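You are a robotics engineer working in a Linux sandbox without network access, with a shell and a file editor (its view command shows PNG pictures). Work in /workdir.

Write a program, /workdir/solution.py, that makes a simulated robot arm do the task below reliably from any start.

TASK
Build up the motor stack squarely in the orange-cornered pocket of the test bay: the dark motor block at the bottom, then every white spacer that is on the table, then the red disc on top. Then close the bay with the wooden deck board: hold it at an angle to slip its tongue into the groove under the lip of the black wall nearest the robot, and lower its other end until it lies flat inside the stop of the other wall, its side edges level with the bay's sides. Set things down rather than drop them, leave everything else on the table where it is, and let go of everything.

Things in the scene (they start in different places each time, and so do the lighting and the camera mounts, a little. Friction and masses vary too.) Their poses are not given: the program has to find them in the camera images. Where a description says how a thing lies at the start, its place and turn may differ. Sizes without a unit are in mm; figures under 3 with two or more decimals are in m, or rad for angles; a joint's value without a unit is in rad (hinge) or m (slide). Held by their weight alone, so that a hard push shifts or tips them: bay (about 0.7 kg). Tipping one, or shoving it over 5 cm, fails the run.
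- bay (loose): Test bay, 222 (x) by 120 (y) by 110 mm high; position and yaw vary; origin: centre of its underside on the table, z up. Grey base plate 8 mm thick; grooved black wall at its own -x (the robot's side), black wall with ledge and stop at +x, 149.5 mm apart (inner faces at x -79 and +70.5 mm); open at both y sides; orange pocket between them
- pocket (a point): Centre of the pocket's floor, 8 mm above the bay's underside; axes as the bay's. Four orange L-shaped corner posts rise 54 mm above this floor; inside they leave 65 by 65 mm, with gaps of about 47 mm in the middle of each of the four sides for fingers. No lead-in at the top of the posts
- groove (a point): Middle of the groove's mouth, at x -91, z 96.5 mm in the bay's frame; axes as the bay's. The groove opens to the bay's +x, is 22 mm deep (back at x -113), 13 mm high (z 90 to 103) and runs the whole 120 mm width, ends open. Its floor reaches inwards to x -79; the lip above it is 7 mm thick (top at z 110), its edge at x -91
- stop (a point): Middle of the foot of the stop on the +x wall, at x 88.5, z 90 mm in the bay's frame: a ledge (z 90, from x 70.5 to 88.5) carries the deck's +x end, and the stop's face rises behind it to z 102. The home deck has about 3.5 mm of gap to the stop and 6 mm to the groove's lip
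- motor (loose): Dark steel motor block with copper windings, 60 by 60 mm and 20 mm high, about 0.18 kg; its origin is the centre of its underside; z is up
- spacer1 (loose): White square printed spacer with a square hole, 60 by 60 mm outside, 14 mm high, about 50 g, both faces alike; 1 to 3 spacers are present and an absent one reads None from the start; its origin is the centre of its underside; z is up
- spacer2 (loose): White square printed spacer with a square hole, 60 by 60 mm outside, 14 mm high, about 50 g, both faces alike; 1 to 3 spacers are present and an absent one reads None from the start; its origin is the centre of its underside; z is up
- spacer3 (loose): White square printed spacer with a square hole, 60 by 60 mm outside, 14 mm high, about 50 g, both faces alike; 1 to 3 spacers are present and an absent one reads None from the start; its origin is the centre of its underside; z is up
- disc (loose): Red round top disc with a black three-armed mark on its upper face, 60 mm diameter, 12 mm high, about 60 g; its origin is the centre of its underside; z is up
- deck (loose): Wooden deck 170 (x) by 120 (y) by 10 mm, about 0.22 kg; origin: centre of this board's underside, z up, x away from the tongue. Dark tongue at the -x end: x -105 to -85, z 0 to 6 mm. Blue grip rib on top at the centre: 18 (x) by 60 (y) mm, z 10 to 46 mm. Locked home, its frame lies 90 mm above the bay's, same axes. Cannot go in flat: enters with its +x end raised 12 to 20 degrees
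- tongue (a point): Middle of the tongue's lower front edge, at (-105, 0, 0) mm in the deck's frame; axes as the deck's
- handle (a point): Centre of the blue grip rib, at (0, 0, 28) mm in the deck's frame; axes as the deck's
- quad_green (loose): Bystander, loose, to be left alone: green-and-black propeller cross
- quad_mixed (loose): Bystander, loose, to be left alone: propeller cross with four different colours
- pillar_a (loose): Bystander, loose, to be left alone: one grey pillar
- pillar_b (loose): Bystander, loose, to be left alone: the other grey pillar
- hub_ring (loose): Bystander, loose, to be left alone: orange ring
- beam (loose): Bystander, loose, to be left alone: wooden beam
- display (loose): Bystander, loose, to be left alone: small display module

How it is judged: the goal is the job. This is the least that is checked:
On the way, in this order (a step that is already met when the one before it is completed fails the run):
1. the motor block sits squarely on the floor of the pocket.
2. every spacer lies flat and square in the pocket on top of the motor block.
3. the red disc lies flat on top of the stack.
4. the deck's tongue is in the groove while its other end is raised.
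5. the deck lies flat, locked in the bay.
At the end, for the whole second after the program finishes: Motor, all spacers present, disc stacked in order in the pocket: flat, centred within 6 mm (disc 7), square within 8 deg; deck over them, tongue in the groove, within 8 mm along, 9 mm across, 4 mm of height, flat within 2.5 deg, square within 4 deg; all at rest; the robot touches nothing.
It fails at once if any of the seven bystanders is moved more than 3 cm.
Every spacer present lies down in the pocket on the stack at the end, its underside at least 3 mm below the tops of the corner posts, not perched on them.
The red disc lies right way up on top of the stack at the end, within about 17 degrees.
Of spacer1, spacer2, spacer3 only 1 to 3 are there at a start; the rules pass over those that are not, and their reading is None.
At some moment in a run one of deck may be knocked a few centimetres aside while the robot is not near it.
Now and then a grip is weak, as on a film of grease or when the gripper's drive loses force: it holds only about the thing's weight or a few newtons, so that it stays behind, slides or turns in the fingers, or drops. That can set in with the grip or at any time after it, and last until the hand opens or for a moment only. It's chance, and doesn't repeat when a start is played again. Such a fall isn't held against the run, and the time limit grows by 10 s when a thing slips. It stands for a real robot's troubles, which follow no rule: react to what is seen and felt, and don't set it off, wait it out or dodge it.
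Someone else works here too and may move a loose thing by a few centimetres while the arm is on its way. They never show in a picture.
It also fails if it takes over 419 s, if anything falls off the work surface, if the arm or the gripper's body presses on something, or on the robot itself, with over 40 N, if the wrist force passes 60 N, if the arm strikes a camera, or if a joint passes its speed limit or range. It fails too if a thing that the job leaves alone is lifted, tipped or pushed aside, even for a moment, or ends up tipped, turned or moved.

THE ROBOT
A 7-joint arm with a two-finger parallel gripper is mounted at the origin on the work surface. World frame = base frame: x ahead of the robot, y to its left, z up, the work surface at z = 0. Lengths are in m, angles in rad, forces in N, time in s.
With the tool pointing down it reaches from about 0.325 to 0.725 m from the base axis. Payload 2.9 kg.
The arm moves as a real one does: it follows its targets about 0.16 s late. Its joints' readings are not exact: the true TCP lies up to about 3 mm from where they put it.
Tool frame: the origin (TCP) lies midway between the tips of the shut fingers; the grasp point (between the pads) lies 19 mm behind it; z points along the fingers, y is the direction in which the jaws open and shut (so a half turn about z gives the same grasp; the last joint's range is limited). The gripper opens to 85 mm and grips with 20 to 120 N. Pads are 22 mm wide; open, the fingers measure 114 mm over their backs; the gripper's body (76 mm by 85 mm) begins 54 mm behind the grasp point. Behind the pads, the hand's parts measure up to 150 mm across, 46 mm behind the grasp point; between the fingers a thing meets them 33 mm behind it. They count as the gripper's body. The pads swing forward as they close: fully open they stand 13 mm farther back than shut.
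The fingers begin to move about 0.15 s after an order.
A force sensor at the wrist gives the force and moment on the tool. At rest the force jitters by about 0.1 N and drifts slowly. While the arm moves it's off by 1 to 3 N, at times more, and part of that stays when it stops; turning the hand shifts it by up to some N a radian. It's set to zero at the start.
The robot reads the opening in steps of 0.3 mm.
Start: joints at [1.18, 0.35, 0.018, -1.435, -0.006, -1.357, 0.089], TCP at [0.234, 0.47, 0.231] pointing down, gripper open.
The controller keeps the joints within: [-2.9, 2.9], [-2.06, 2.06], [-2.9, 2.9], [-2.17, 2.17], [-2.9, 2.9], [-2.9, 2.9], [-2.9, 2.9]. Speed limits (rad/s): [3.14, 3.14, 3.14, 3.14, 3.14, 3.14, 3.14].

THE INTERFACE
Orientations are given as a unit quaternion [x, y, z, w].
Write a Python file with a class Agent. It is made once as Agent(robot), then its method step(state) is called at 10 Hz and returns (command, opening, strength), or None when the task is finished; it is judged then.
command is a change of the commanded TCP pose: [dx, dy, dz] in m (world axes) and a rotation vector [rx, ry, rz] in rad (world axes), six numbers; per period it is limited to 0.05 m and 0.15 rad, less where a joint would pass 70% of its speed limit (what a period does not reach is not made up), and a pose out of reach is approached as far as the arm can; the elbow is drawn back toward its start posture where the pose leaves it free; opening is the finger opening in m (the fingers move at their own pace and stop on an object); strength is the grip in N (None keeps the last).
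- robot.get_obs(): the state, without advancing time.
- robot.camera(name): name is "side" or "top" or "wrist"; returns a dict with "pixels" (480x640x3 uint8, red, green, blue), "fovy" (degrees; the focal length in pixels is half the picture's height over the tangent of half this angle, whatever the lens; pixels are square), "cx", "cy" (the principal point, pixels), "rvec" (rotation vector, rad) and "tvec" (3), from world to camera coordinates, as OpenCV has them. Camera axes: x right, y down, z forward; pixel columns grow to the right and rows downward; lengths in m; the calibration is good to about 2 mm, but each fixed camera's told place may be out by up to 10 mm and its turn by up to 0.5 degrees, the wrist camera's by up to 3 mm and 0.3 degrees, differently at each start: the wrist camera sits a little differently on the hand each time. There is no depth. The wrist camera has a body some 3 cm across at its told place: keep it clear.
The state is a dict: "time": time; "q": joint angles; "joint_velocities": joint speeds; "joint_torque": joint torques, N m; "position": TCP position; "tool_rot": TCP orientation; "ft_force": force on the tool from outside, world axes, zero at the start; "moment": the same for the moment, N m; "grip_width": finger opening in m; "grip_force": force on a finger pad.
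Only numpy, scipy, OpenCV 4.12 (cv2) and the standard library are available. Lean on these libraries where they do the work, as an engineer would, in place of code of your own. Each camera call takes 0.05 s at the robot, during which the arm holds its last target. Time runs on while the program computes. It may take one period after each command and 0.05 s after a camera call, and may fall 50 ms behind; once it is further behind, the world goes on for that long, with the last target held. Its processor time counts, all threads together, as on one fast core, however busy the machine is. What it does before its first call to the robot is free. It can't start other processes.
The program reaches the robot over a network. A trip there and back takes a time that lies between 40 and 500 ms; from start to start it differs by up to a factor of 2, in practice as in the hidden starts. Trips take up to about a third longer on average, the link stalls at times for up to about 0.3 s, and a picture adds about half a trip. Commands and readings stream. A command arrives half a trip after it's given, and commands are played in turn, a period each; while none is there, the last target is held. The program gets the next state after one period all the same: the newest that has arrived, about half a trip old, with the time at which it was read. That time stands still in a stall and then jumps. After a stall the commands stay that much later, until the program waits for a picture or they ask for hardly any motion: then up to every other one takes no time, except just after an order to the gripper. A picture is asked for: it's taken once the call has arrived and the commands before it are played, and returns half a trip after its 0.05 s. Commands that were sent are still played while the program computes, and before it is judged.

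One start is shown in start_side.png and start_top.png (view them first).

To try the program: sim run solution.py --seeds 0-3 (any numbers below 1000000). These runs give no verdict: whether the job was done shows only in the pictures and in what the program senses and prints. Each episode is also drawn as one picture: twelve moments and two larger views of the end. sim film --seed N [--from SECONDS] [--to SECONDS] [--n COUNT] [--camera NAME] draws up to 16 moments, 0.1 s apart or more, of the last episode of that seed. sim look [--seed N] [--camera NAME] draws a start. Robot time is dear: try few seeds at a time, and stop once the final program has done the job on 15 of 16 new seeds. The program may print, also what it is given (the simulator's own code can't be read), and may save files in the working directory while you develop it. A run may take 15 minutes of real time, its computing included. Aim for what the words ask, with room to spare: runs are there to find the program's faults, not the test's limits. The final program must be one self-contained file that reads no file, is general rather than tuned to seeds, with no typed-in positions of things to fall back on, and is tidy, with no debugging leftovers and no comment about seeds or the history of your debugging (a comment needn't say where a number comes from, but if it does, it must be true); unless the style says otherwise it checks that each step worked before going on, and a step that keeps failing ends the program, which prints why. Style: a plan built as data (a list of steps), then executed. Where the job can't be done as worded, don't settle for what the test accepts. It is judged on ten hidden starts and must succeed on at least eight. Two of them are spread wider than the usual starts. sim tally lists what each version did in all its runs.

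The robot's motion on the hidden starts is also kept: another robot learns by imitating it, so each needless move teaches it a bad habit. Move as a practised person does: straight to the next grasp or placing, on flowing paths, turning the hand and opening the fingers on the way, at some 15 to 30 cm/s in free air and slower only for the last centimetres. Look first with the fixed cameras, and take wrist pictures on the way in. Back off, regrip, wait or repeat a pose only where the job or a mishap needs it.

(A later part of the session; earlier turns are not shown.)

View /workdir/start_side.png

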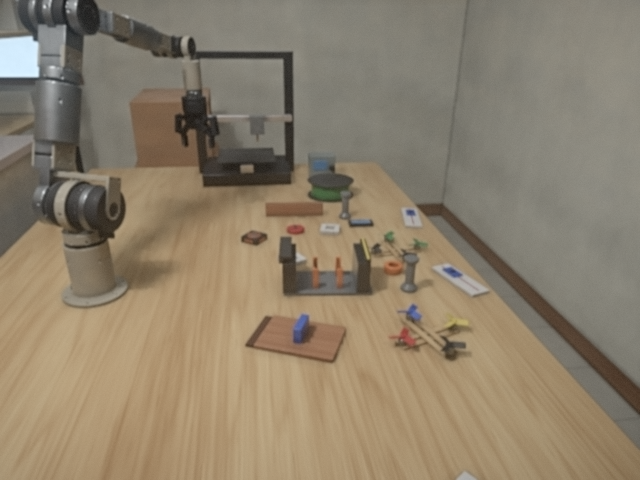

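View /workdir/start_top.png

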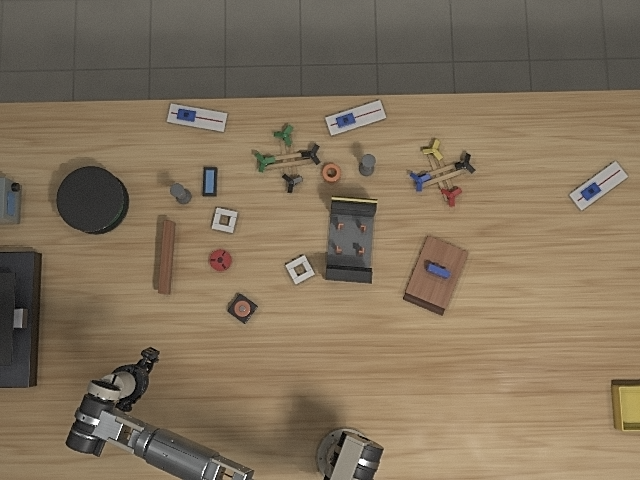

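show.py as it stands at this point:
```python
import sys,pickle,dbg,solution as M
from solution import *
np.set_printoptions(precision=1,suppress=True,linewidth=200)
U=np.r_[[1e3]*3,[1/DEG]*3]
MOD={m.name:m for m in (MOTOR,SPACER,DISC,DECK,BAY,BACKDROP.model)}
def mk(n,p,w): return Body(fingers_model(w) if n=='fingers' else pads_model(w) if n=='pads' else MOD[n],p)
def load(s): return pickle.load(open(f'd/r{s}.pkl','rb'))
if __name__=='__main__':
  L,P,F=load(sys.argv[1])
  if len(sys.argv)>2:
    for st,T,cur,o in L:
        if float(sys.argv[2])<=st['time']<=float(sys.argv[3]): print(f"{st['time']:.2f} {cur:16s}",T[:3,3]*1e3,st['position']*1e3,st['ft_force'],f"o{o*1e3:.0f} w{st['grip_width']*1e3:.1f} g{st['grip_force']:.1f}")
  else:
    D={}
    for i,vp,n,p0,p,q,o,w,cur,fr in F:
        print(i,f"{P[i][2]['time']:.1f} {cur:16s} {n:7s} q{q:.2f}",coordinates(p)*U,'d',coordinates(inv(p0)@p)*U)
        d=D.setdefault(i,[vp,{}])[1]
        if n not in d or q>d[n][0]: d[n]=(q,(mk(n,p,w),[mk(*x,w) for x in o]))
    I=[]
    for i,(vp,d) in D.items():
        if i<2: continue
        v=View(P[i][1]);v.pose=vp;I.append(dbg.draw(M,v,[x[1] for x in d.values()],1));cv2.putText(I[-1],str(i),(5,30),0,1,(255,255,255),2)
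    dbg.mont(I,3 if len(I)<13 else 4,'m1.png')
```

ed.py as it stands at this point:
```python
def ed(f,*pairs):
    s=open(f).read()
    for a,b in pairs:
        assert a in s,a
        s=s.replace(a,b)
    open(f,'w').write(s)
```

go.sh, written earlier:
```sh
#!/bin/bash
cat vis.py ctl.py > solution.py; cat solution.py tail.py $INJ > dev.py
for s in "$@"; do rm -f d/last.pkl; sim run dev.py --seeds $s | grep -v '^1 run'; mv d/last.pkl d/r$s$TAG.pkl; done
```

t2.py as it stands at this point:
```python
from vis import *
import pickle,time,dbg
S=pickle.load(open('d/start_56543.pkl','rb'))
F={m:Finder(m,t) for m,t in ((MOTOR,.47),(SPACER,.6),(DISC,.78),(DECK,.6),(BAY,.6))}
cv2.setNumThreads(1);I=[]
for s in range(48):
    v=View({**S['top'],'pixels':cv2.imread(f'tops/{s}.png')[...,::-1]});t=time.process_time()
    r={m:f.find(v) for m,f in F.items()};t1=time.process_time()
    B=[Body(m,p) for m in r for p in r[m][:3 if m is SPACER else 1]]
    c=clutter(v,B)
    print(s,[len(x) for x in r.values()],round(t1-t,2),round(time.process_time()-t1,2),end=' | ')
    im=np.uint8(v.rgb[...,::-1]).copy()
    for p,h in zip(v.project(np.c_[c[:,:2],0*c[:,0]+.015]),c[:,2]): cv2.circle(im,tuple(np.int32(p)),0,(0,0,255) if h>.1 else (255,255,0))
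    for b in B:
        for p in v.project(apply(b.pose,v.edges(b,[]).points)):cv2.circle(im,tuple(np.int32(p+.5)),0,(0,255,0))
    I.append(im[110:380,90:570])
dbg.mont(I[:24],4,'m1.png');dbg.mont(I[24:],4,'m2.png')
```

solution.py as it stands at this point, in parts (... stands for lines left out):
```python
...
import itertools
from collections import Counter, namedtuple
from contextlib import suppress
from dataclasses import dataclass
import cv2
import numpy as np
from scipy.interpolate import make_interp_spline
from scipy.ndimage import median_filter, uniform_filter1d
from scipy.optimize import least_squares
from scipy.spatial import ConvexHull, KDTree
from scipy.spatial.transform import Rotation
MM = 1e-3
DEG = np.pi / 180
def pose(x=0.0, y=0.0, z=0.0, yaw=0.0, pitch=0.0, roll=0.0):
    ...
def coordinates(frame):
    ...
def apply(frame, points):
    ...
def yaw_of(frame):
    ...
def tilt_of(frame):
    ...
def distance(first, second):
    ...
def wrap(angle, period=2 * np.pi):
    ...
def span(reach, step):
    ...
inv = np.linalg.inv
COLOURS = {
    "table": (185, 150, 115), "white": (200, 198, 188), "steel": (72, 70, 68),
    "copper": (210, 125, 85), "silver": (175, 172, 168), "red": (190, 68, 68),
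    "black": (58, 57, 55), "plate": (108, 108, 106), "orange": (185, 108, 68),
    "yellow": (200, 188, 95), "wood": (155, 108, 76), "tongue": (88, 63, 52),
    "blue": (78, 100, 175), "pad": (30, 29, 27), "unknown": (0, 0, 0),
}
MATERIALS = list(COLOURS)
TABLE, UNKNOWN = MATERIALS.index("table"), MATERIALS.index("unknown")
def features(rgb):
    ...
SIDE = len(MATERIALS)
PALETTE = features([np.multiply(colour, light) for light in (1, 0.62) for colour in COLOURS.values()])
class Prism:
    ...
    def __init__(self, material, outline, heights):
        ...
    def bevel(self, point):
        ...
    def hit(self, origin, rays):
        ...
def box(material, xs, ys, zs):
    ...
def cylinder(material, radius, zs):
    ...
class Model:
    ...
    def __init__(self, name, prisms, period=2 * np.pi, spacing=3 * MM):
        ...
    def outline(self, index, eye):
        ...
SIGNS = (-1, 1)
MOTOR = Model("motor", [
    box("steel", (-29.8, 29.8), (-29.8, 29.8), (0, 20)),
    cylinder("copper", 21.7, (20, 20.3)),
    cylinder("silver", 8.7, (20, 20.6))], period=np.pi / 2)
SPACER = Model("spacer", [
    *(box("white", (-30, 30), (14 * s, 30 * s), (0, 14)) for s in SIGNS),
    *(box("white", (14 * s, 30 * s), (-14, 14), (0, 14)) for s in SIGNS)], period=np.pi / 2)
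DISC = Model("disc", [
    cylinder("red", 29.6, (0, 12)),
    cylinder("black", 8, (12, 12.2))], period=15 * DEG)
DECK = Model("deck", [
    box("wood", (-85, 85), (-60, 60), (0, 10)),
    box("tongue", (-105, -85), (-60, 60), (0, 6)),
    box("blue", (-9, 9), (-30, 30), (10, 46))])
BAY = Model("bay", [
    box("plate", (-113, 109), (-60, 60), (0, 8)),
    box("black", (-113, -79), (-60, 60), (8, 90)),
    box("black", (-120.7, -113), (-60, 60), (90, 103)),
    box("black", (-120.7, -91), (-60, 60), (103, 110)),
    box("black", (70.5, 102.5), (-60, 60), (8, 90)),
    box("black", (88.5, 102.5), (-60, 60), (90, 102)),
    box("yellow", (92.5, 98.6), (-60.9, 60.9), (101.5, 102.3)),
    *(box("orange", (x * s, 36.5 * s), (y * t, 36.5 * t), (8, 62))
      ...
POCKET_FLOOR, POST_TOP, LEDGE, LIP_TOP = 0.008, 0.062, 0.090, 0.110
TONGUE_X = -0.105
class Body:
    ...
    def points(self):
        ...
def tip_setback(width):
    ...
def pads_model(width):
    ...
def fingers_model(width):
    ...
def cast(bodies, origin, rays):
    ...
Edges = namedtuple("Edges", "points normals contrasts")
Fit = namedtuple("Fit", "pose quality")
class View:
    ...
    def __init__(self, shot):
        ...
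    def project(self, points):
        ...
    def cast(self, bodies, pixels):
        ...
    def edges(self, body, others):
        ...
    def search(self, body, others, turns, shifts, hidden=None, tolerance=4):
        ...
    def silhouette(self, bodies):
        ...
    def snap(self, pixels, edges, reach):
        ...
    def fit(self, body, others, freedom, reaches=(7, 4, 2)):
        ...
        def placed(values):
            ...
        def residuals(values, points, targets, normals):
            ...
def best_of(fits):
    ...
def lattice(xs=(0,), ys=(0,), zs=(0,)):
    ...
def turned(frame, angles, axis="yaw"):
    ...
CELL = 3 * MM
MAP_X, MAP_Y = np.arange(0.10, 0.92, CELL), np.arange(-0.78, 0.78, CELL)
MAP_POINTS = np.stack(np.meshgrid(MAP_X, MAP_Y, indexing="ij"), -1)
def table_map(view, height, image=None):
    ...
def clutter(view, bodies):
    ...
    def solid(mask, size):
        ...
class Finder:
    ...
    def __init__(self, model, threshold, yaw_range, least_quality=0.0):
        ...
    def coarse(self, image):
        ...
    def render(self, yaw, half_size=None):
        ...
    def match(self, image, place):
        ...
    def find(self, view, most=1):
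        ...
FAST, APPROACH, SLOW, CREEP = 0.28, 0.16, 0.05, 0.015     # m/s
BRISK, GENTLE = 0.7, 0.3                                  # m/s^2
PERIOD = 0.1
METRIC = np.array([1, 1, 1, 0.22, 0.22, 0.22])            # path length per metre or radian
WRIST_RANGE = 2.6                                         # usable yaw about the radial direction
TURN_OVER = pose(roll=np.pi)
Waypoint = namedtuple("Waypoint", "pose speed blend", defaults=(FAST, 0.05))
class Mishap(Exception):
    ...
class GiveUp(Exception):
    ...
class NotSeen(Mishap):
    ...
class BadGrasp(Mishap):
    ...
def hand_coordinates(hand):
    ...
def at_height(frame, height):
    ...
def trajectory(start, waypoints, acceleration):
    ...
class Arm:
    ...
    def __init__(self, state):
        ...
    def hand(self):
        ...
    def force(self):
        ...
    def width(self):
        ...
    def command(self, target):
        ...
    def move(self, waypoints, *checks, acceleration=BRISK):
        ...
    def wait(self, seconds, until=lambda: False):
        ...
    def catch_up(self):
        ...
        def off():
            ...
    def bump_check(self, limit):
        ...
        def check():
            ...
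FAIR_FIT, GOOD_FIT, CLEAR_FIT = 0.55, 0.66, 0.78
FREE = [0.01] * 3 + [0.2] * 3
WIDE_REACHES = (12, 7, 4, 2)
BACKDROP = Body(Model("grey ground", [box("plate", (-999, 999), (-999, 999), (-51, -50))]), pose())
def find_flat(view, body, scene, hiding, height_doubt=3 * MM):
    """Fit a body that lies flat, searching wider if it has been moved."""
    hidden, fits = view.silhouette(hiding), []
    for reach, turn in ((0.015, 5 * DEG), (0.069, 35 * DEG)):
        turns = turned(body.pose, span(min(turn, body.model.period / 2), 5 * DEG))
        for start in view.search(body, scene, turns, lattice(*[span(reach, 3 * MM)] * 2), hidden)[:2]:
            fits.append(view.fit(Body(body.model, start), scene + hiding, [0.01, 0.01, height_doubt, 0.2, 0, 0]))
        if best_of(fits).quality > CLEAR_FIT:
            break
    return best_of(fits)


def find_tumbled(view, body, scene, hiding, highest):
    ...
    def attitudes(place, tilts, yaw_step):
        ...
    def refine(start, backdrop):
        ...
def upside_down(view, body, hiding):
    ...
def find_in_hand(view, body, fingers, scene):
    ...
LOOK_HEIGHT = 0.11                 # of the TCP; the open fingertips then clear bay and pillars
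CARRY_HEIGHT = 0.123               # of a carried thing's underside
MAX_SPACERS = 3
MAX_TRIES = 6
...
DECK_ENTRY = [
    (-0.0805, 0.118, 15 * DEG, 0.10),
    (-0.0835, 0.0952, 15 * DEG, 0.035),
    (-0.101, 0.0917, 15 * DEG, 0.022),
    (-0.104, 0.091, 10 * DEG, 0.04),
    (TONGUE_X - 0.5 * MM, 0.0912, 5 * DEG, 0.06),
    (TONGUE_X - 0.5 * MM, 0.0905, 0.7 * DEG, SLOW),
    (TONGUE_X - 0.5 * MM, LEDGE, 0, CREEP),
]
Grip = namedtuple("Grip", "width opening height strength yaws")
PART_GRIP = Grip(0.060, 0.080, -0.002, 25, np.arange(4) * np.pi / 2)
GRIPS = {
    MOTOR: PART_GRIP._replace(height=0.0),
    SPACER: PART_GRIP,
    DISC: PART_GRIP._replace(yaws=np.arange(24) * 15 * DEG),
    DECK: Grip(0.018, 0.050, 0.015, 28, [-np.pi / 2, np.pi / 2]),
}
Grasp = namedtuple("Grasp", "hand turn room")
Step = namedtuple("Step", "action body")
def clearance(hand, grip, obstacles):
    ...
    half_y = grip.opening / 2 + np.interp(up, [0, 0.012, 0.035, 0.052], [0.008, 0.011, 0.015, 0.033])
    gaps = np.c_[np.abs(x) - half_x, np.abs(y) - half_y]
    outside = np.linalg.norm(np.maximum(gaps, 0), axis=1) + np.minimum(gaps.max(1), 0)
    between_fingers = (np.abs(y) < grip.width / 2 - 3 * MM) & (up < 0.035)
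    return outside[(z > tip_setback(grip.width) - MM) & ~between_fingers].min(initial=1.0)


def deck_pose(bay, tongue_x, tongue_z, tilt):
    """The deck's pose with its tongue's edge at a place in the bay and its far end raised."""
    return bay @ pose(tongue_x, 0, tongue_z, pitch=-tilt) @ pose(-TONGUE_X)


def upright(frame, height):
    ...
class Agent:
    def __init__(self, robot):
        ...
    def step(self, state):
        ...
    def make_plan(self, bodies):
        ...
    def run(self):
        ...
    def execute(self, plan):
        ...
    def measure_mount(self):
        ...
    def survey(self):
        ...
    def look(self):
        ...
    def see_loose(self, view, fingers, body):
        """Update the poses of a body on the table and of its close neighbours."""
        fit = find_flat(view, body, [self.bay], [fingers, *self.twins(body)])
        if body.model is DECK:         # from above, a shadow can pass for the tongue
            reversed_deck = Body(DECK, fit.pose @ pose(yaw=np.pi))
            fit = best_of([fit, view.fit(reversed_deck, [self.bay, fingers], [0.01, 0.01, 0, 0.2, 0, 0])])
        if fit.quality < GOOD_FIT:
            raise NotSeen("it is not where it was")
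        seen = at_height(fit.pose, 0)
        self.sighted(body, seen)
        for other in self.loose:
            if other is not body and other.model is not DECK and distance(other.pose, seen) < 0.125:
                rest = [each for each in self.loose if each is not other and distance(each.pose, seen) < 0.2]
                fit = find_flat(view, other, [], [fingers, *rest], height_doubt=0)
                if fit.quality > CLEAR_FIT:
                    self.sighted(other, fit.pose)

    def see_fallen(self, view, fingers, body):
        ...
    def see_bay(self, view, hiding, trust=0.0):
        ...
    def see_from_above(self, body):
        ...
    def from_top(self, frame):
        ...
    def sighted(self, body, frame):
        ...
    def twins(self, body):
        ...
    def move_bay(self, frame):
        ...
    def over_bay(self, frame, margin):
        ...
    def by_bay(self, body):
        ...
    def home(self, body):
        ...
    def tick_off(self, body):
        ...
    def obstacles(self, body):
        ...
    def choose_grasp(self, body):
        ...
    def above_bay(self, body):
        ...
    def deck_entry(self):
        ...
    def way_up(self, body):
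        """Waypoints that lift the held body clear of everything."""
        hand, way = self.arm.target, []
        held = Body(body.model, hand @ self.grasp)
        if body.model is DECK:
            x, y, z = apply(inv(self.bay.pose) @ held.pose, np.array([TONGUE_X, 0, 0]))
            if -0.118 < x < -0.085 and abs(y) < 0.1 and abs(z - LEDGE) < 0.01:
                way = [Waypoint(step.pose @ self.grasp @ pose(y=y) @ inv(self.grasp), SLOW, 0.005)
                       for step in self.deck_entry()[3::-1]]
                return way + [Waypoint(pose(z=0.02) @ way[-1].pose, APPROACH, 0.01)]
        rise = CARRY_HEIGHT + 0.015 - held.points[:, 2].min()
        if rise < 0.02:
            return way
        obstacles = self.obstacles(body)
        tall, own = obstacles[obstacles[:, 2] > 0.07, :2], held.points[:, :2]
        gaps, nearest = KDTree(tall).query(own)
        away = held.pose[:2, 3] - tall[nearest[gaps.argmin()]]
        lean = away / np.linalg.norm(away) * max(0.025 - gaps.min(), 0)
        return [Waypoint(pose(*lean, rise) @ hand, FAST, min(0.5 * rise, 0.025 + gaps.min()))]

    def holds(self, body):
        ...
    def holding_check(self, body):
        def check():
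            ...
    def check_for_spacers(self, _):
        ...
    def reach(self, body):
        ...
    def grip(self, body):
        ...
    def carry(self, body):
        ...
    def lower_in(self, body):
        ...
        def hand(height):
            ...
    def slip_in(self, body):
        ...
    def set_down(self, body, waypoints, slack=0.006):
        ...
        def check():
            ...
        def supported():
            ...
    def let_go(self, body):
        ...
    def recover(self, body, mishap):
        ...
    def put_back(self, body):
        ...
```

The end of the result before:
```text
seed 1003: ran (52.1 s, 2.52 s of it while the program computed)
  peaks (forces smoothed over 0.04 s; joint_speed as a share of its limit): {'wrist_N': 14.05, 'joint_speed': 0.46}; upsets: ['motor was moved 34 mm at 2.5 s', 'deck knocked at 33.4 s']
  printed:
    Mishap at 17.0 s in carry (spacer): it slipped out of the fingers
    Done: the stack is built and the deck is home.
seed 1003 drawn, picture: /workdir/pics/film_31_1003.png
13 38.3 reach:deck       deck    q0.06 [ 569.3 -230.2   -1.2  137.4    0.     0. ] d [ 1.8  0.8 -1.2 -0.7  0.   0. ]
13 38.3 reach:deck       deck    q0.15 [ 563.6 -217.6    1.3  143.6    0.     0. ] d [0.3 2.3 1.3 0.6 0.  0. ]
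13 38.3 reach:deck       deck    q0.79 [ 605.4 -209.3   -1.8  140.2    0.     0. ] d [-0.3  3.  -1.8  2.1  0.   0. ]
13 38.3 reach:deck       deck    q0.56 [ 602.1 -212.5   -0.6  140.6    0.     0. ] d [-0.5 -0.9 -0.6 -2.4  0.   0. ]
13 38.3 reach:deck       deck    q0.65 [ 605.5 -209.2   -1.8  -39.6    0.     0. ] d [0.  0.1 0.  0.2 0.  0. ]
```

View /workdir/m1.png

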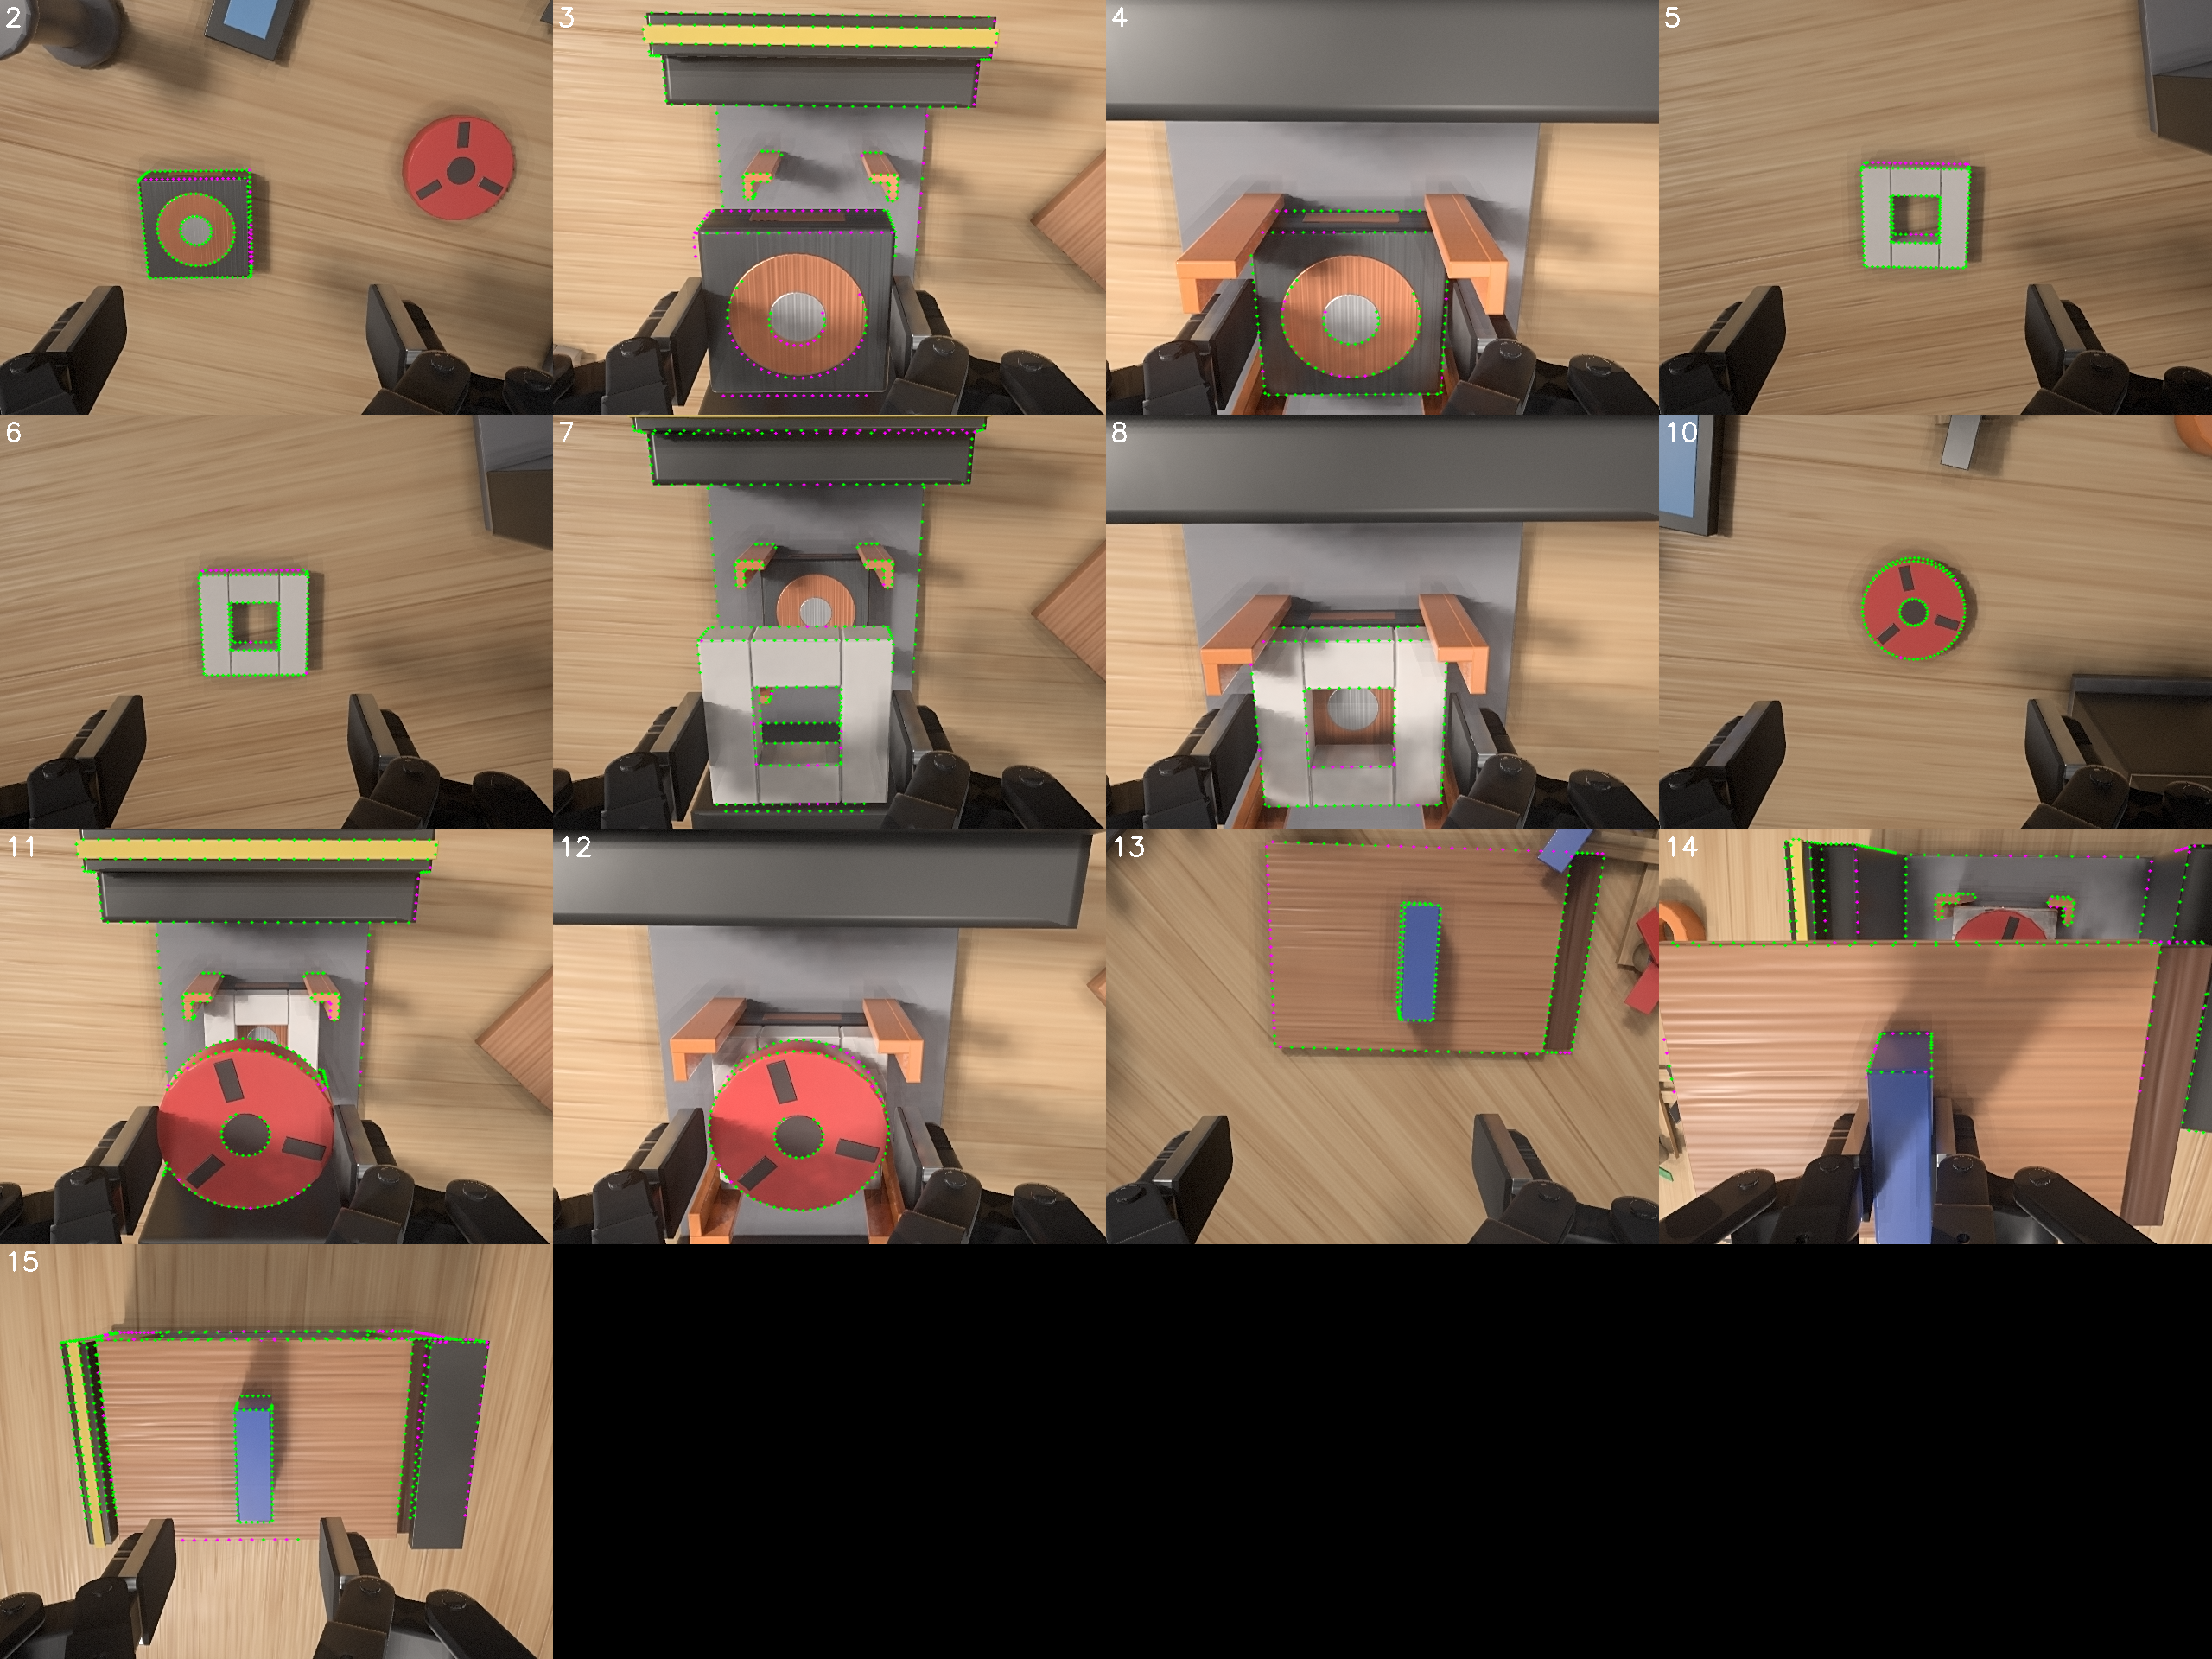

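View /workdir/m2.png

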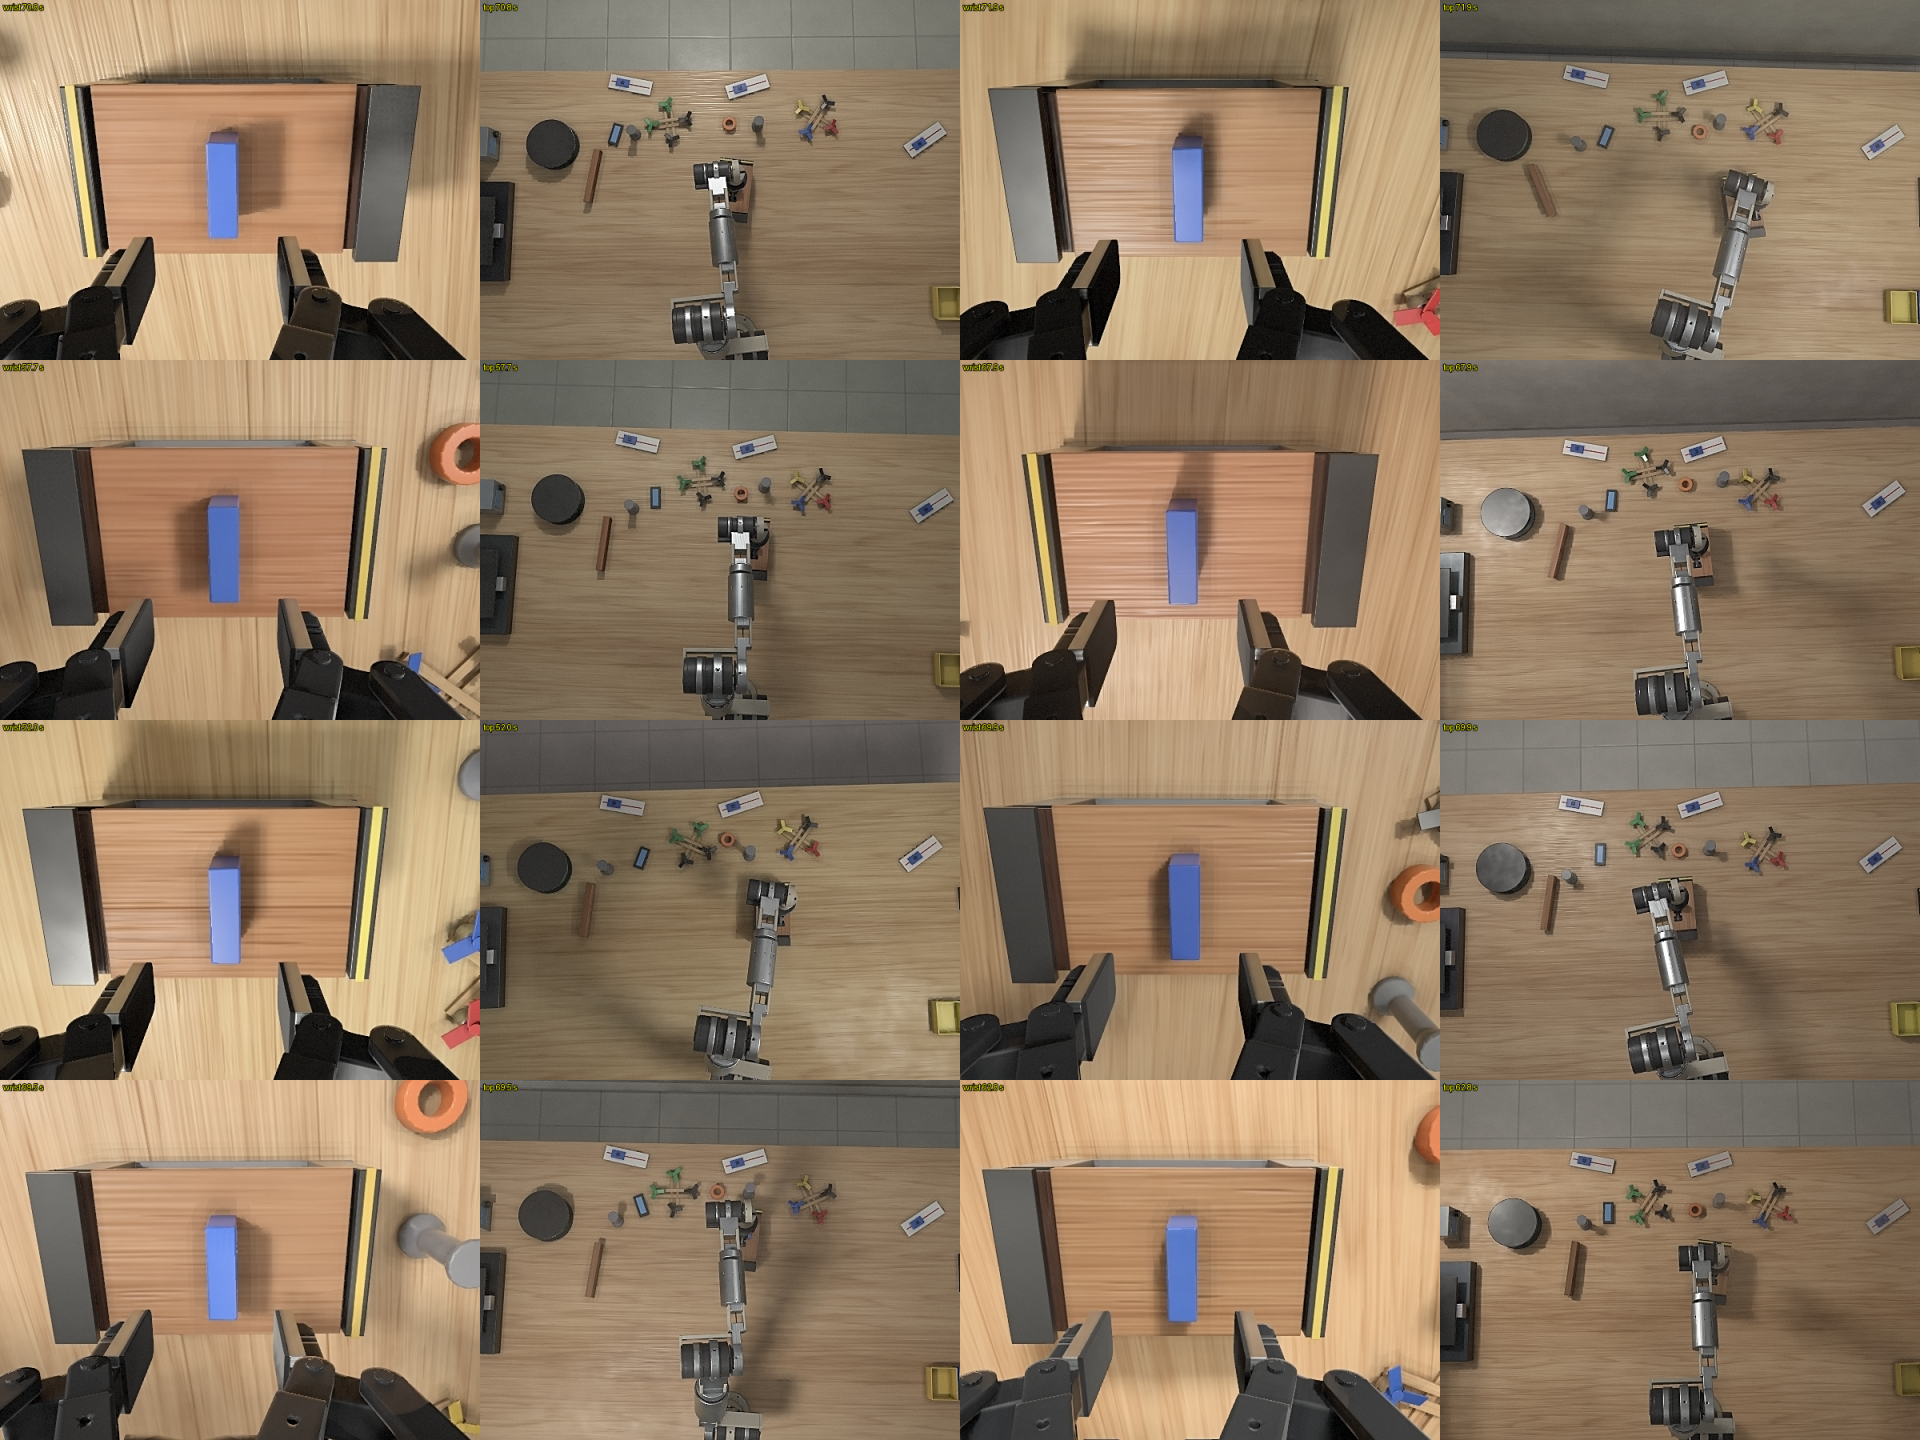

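```bash
cd /workdir; cat > diffs.py <<'E'
import sys,cv2,dbg,subprocess,glob,os,numpy as np
I=[]
for f in sys.argv[1:]:
    s=f.split('_')[-1][:-4]
    if not os.path.exists(f'tops/{s}.png'): os.rename(subprocess.getoutput(f'sim look --seed {s} --camera top').split()[1],f'tops/{s}.png')
    a=cv2.resize(cv2.imread(f'tops/{s}.png'),(600,450),interpolation=cv2.INTER_AREA);b=cv2.imread(f)[675:,600:]
    a,b=[cv2.GaussianBlur(cv2.cvtColor(x,cv2.COLOR_BGR2GRAY),(0,0),.7)[100:290,100:480] for x in(a,b)]
    I.append(cv2.resize(np.dstack([a,b,a]),None,fx=1.7,fy=1.7));cv2.putText(I[-1],s,(5,25),0,.8,(255,255,255),2)
dbg.mont(I,3,'m2.png')
E
python3 diffs.py pics/film_30_100*.png pics/film_31_1003.png pics/film_{17_17,18_21,19_29,20_33,21_37,22_43}.png; python3 show.py 1003 40.3 42.5 | cut -c1-120; sim film --seed 1003 --from 40.8 --to 41.9 --n 12 --camera wrist
```

View /workdir/m2.png

```text
40.33 reach:deck       [ 605.4 -209.3   15. ] [ 608.7 -210.6   44.4] [ 0.  -0.2  0.3] o50 w49.9 g0.0
40.42 grip:deck        [ 605.4 -209.3   15. ] [ 607.3 -211.2   33.1] [0.1 0.2 0.5] o0 w49.9 g0.0
40.49 grip:deck        [ 605.4 -209.3   15. ] [ 606.6 -211.5   27.3] [ 0.7  0.1 -0.5] o0 w49.9 g0.0
40.62 grip:deck        [ 605.4 -209.3   15. ] [ 605.9 -211.8   20.3] [0.3 0.  0.2] o0 w49.9 g0.0
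40.73 grip:deck        [ 605.4 -209.3   15. ] [ 605.6 -211.8   17.4] [ 0.2 -0.2  0.2] o0 w49.9 g0.0
40.83 grip:deck        [ 605.4 -209.3   15. ] [ 605.6 -211.5   16.2] [ 0.4  0.  -0. ] o0 w48.7 g0.0
40.93 grip:deck        [ 605.4 -209.3   15. ] [ 605.6 -211.3   15.8] [ 0.3 -0.1 -0. ] o0 w34.2 g0.0
41.03 grip:deck        [ 605.4 -209.3   15. ] [ 604.9 -210.9   15.7] [-0.3  0.7  0.8] o0 w19.3 g0.0
41.12 carry:deck       [ 605.4 -209.3   16.1] [ 604.7 -210.7   15.8] [-0.2  0.1  1.4] o0 w17.5 g31.0
41.22 carry:deck       [ 605.4 -209.3   20.5] [ 604.8 -210.7   15.8] [-0.   0.1  3. ] o0 w17.5 g31.3
41.33 carry:deck       [ 605.4 -209.3   30.4] [ 604.8 -210.7   15.8] [-0.6  0.4  5.4] o0 w17.5 g31.6
41.42 carry:deck       [ 605.4 -209.3   47. ] [ 604.8 -210.7   15.8] [-0.4  0.3  6.3] o0 w17.5 g31.8
41.51 carry:deck       [ 605.4 -209.3   69.3] [ 604.8 -210.7   15.8] [0.3 0.  5.8] o0 w17.5 g31.7
41.59 carry:deck       [ 605.1 -208.3   94.8] [ 604.8 -210.7   15.7] [ 1.  -0.3  5.3] o0 w17.5 g31.6
41.73 carry:deck       [ 604.3 -205.   119.6] [ 602.3 -209.7   16.5] [ 0.3  0.2 -3.7] o0 w17.5 g30.5
41.81 carry:deck       [ 602.6 -198.2  139. ] [ 599.8 -209.1   23.6] [-1.2  0.3 -3.5] o0 w17.5 g30.5
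41.93 carry:deck       [ 600.2 -188.5  150.7] [ 602.9 -210.7   47.8] [ 0.4  0.3 -2.7] o0 w17.5 g30.5
42.02 carry:deck       [ 597.4 -177.3  155.8] [ 603.6 -211.3   66. ] [ 0.9  0.  -2.8] o0 w17.5 g30.5
42.12 carry:deck       [ 594.5 -165.6  157.5] [ 603.2 -211.1   89.9] [ 0.7 -0.2 -1.1] o0 w17.5 g30.5
42.21 carry:deck       [ 591.6 -154.   158.5] [ 602.6 -208.8  110.9] [ 0.2 -0.8 -1.1] o0 w17.5 g30.6
42.32 carry:deck       [ 588.7 -142.3  159.5] [ 601.8 -200.   130.9] [ 0.6  0.3 -1.8] o0 w17.5 g30.6
42.40 carry:deck       [ 585.8 -130.6  160.5] [ 599.9 -192.6  141.3] [ 0.9 -0.3 -1.8] o0 w17.5 g30.6
picture: /workdir/pics/part_1_1003.png
```

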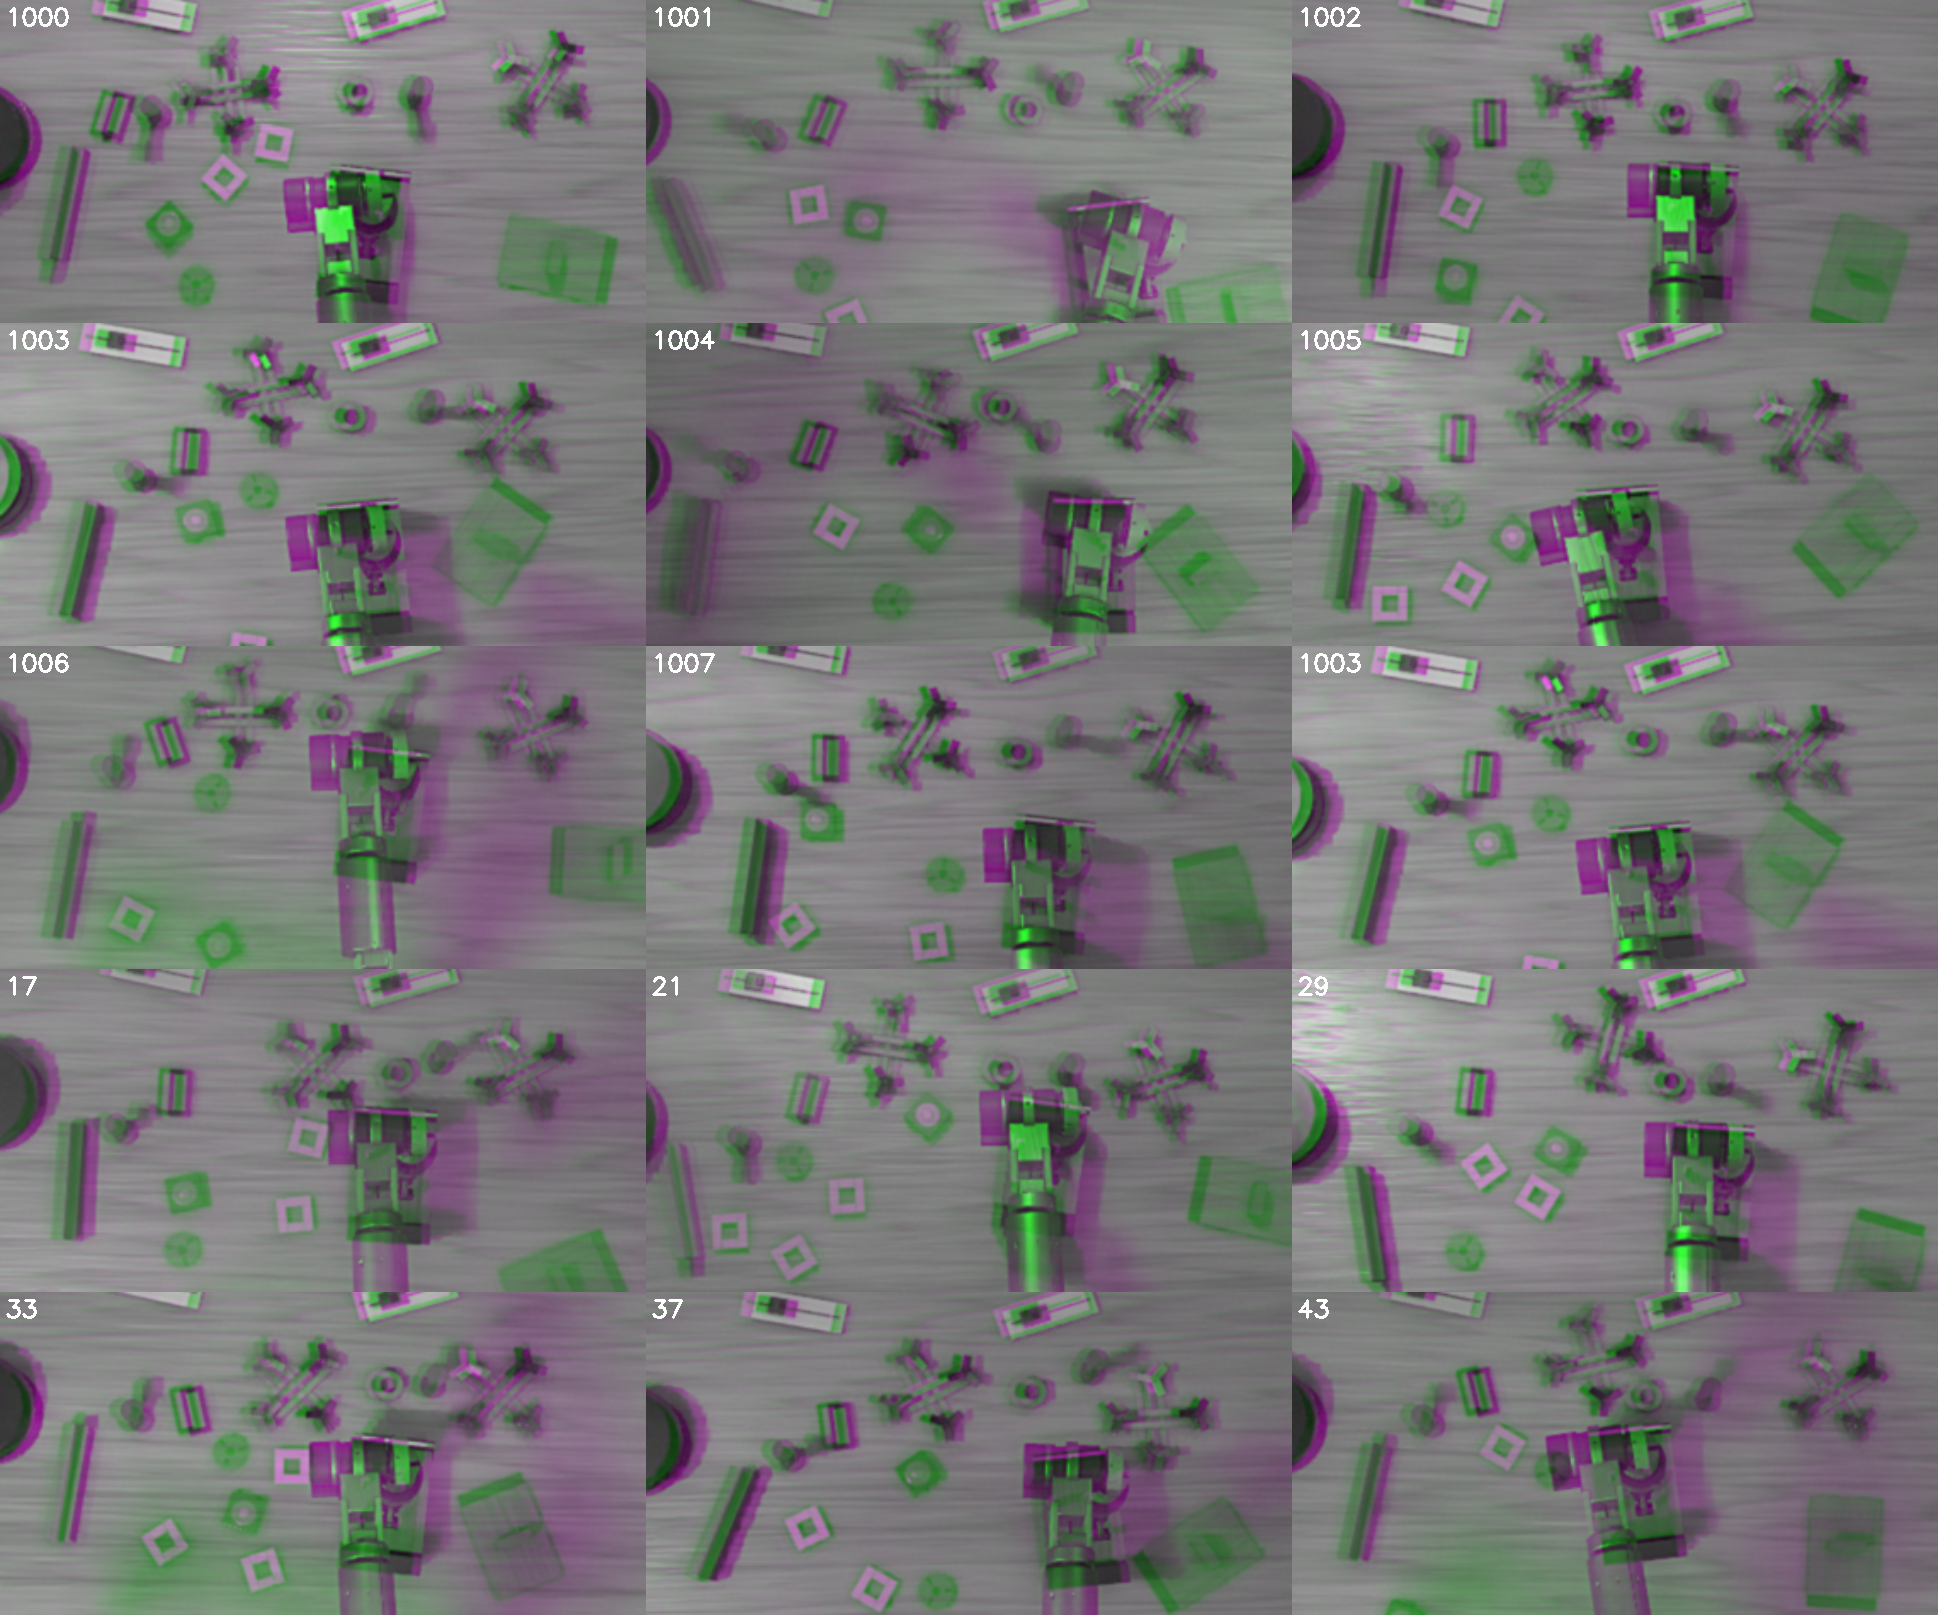

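```bash
cd /workdir; python3 - <<'E'
from ed import ed
ed('ctl.py',
('''    hidden, fits = view.silhouette(hiding), []
    for reach''','''    hidden, fits = view.silhouette(hiding), []
    freedom = [0.01, 0.01, height_doubt, 0.2, 0, 0]
    reaches = WIDE_REACHES if body.model is DECK else WIDE_REACHES[1:]
    for reach'''),
('scene + hiding, [0.01, 0.01, height_doubt, 0.2, 0, 0]))','scene + hiding, freedom, reaches))'),
('''        if fit.quality < GOOD_FIT:
            raise NotSeen("it is not where it was")''','''        if fit.quality < (FAIR_FIT + GOOD_FIT) / 2:
            raise NotSeen("it is not where it was")'''),
('''        hand, way = self.arm.target, []
''','''        hand = self.arm.target
'''),
('''            return way
        obstacles = self.obstacles(body)
''','''            return []
        obstacles, way = self.obstacles(body), []
        if held.pose[2, 3] < 5 * MM and side_gap(held, apply(self.from_top(pose()), self.clutter)) < 4 * MM:
            # It may lie under a propeller blade: draw it out just above the table.
            out = way_out(held, obstacles)
            hand, held.pose = out @ hand, out @ held.pose
            way = [Waypoint(pose(z=5 * MM) @ self.arm.target, SLOW, 0.003),
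                   Waypoint(pose(z=6 * MM) @ hand, APPROACH, 0.008)]
'''),
('        return [Waypoint(pose(*lean, rise)','        return way + [Waypoint(pose(*lean, rise)'),
('''def deck_pose(''','''def side_gap(body, points):
    """The least gap between a flat body's footprint and some points, as seen from above."""
    low, high = body.model.points[:, :2].min(0), body.model.points[:, :2].max(0)
    local = apply(inv(body.pose), points)[:, :2]
    return np.maximum(low - local, local - high).max(1).min(initial=1.0)


def way_out(body, obstacles):
    """A short level shift that takes a flat body away from the obstacles."""
    def merit(shift):
        gap = side_gap(Body(body.model, pose(*shift) @ body.pose), obstacles)
        return min(gap, 0.014) - 0.1 * np.linalg.norm(shift)
    return pose(*max(lattice(*[span(0.04, 0.008)] * 2), key=merit))


def deck_pose('''))
ed('diffs.py',("    a,b=[cv2.G","    a=cv2.warpAffine(a,np.float32([[1,0,5.8],[0,1,.1]]),(600,450))\n    a,b=[cv2.G"))
E
./go.sh 1003 | cut -c1-200; python3 show.py 1003 | grep "reach:deck" | head; python3 show.py 1003 0 99 | grep carry:deck | head -16 | cut -c1-110
```

```text
seed 1003: ran (48.53 s, 2.73 s of it while the program computed)
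  peaks (forces smoothed over 0.04 s; joint_speed as a share of its limit): {'wrist_N': 13.27, 'joint_speed': 0.47}; upsets: ['motor was moved 34 mm at 2.6 s', 'deck knocked at 33.4 s']
  printed:
    Done: the stack is built and the deck is home.
seed 1003 drawn, picture: /workdir/pics/film_32_1003.png
12 34.3 reach:deck       deck    q0.28 [ 575.9 -244.3   -1.   140.3    0.     0. ] d [-4.2  2.2 -1.   2.3  0.   0. ]
12 34.3 reach:deck       deck    q0.21 [ 570.7 -223.2   -0.8  143.6    0.     0. ] d [-8.8  2.5 -0.8  0.6  0.   0. ]
12 34.3 reach:deck       deck    q0.77 [ 605.3 -209.3   -1.5  140.1    0.     0. ] d [-0.2  3.1 -1.5  2.1  0.   0. ]
12 34.3 reach:deck       deck    q0.76 [ 605.2 -209.3   -1.5  140.1    0.     0. ] d [-0.5 -1.1 -1.5 -2.9  0.   0. ]
12 34.3 reach:deck       deck    q0.67 [ 605.5 -209.2   -1.5  -39.6    0.     0. ] d [0.1 0.3 0.  0.3 0.  0. ]
37.25 carry:deck       [ 605.2 -209.4   16.1] [ 604.5 -210.8   15.8] [-0.3 -0.   1.5] o0 w17.5 g31.0
37.34 carry:deck       [ 603.7 -210.9   17.8] [ 604.5 -210.8   15.7] [-0.2  0.   3.2] o0 w17.5 g31.2
37.43 carry:deck       [ 599.  -215.6   19.7] [ 604.5 -210.8   15.7] [-0.7 -0.3  5.1] o0 w17.5 g31.5
37.54 carry:deck       [ 591.6 -223.    21.1] [ 604.5 -210.8   15.7] [-0.8 -0.3  6.4] o0 w17.5 g31.7
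37.63 carry:deck       [ 585.1 -229.4   25.3] [ 604.5 -210.8   15.7] [ 0.1 -0.6  5.7] o0 w17.5 g31.6
37.75 carry:deck       [ 581.8 -232.7   35.3] [ 604.5 -210.8   15.7] [ 1.4 -0.4  5.2] o0 w17.5 g31.5
37.85 carry:deck       [ 581.3 -233.3   52.7] [ 604.5 -210.8   15.7] [ 2.1 -0.2  9.3] o0 w17.5 g32.1
37.95 carry:deck       [ 581.2 -233.1   75.8] [ 601.5 -209.9   15.8] [2.5 1.9 4.6] o0 w17.5 g31.5
38.02 carry:deck       [ 581.  -231.6  101.5] [ 596.  -213.3   16. ] [ 0.1  0.8 -1.6] o0 w17.5 g30.7
38.13 carry:deck       [ 580.4 -227.1  125.2] [ 587.1 -223.5   21.5] [-0.2  0.3 -2.7] o0 w17.5 g30.5
38.24 carry:deck       [ 579.2 -218.8  142.8] [ 581.1 -234.1   34.8] [ 0.5 -0.5 -2.9] o0 w17.5 g30.5
38.32 carry:deck       [ 577.7 -207.8  152.5] [ 576.  -237.7   46.8] [-2.5 -0.4 -2.3] o0 w17.5 g30.5
38.44 carry:deck       [ 576.  -195.4  156.4] [ 577.8 -234.6   73.4] [ 0.4  0.1 -2.4] o0 w17.5 g30.5
38.54 carry:deck       [ 574.2 -182.8  157.7] [ 578.5 -231.4   97.2] [ 0.4 -0.3 -2. ] o0 w17.5 g30.5
38.66 carry:deck       [ 572.4 -170.1  158.7] [ 577.9 -226.8  122.3] [ 0.3 -0.  -0.9] o0 w17.5 g30.5
38.74 carry:deck       [ 570.7 -157.5  159.7] [ 576.3 -222.5  135.8] [ 0.3 -0.5 -1.1] o0 w17.5 g30.6
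```

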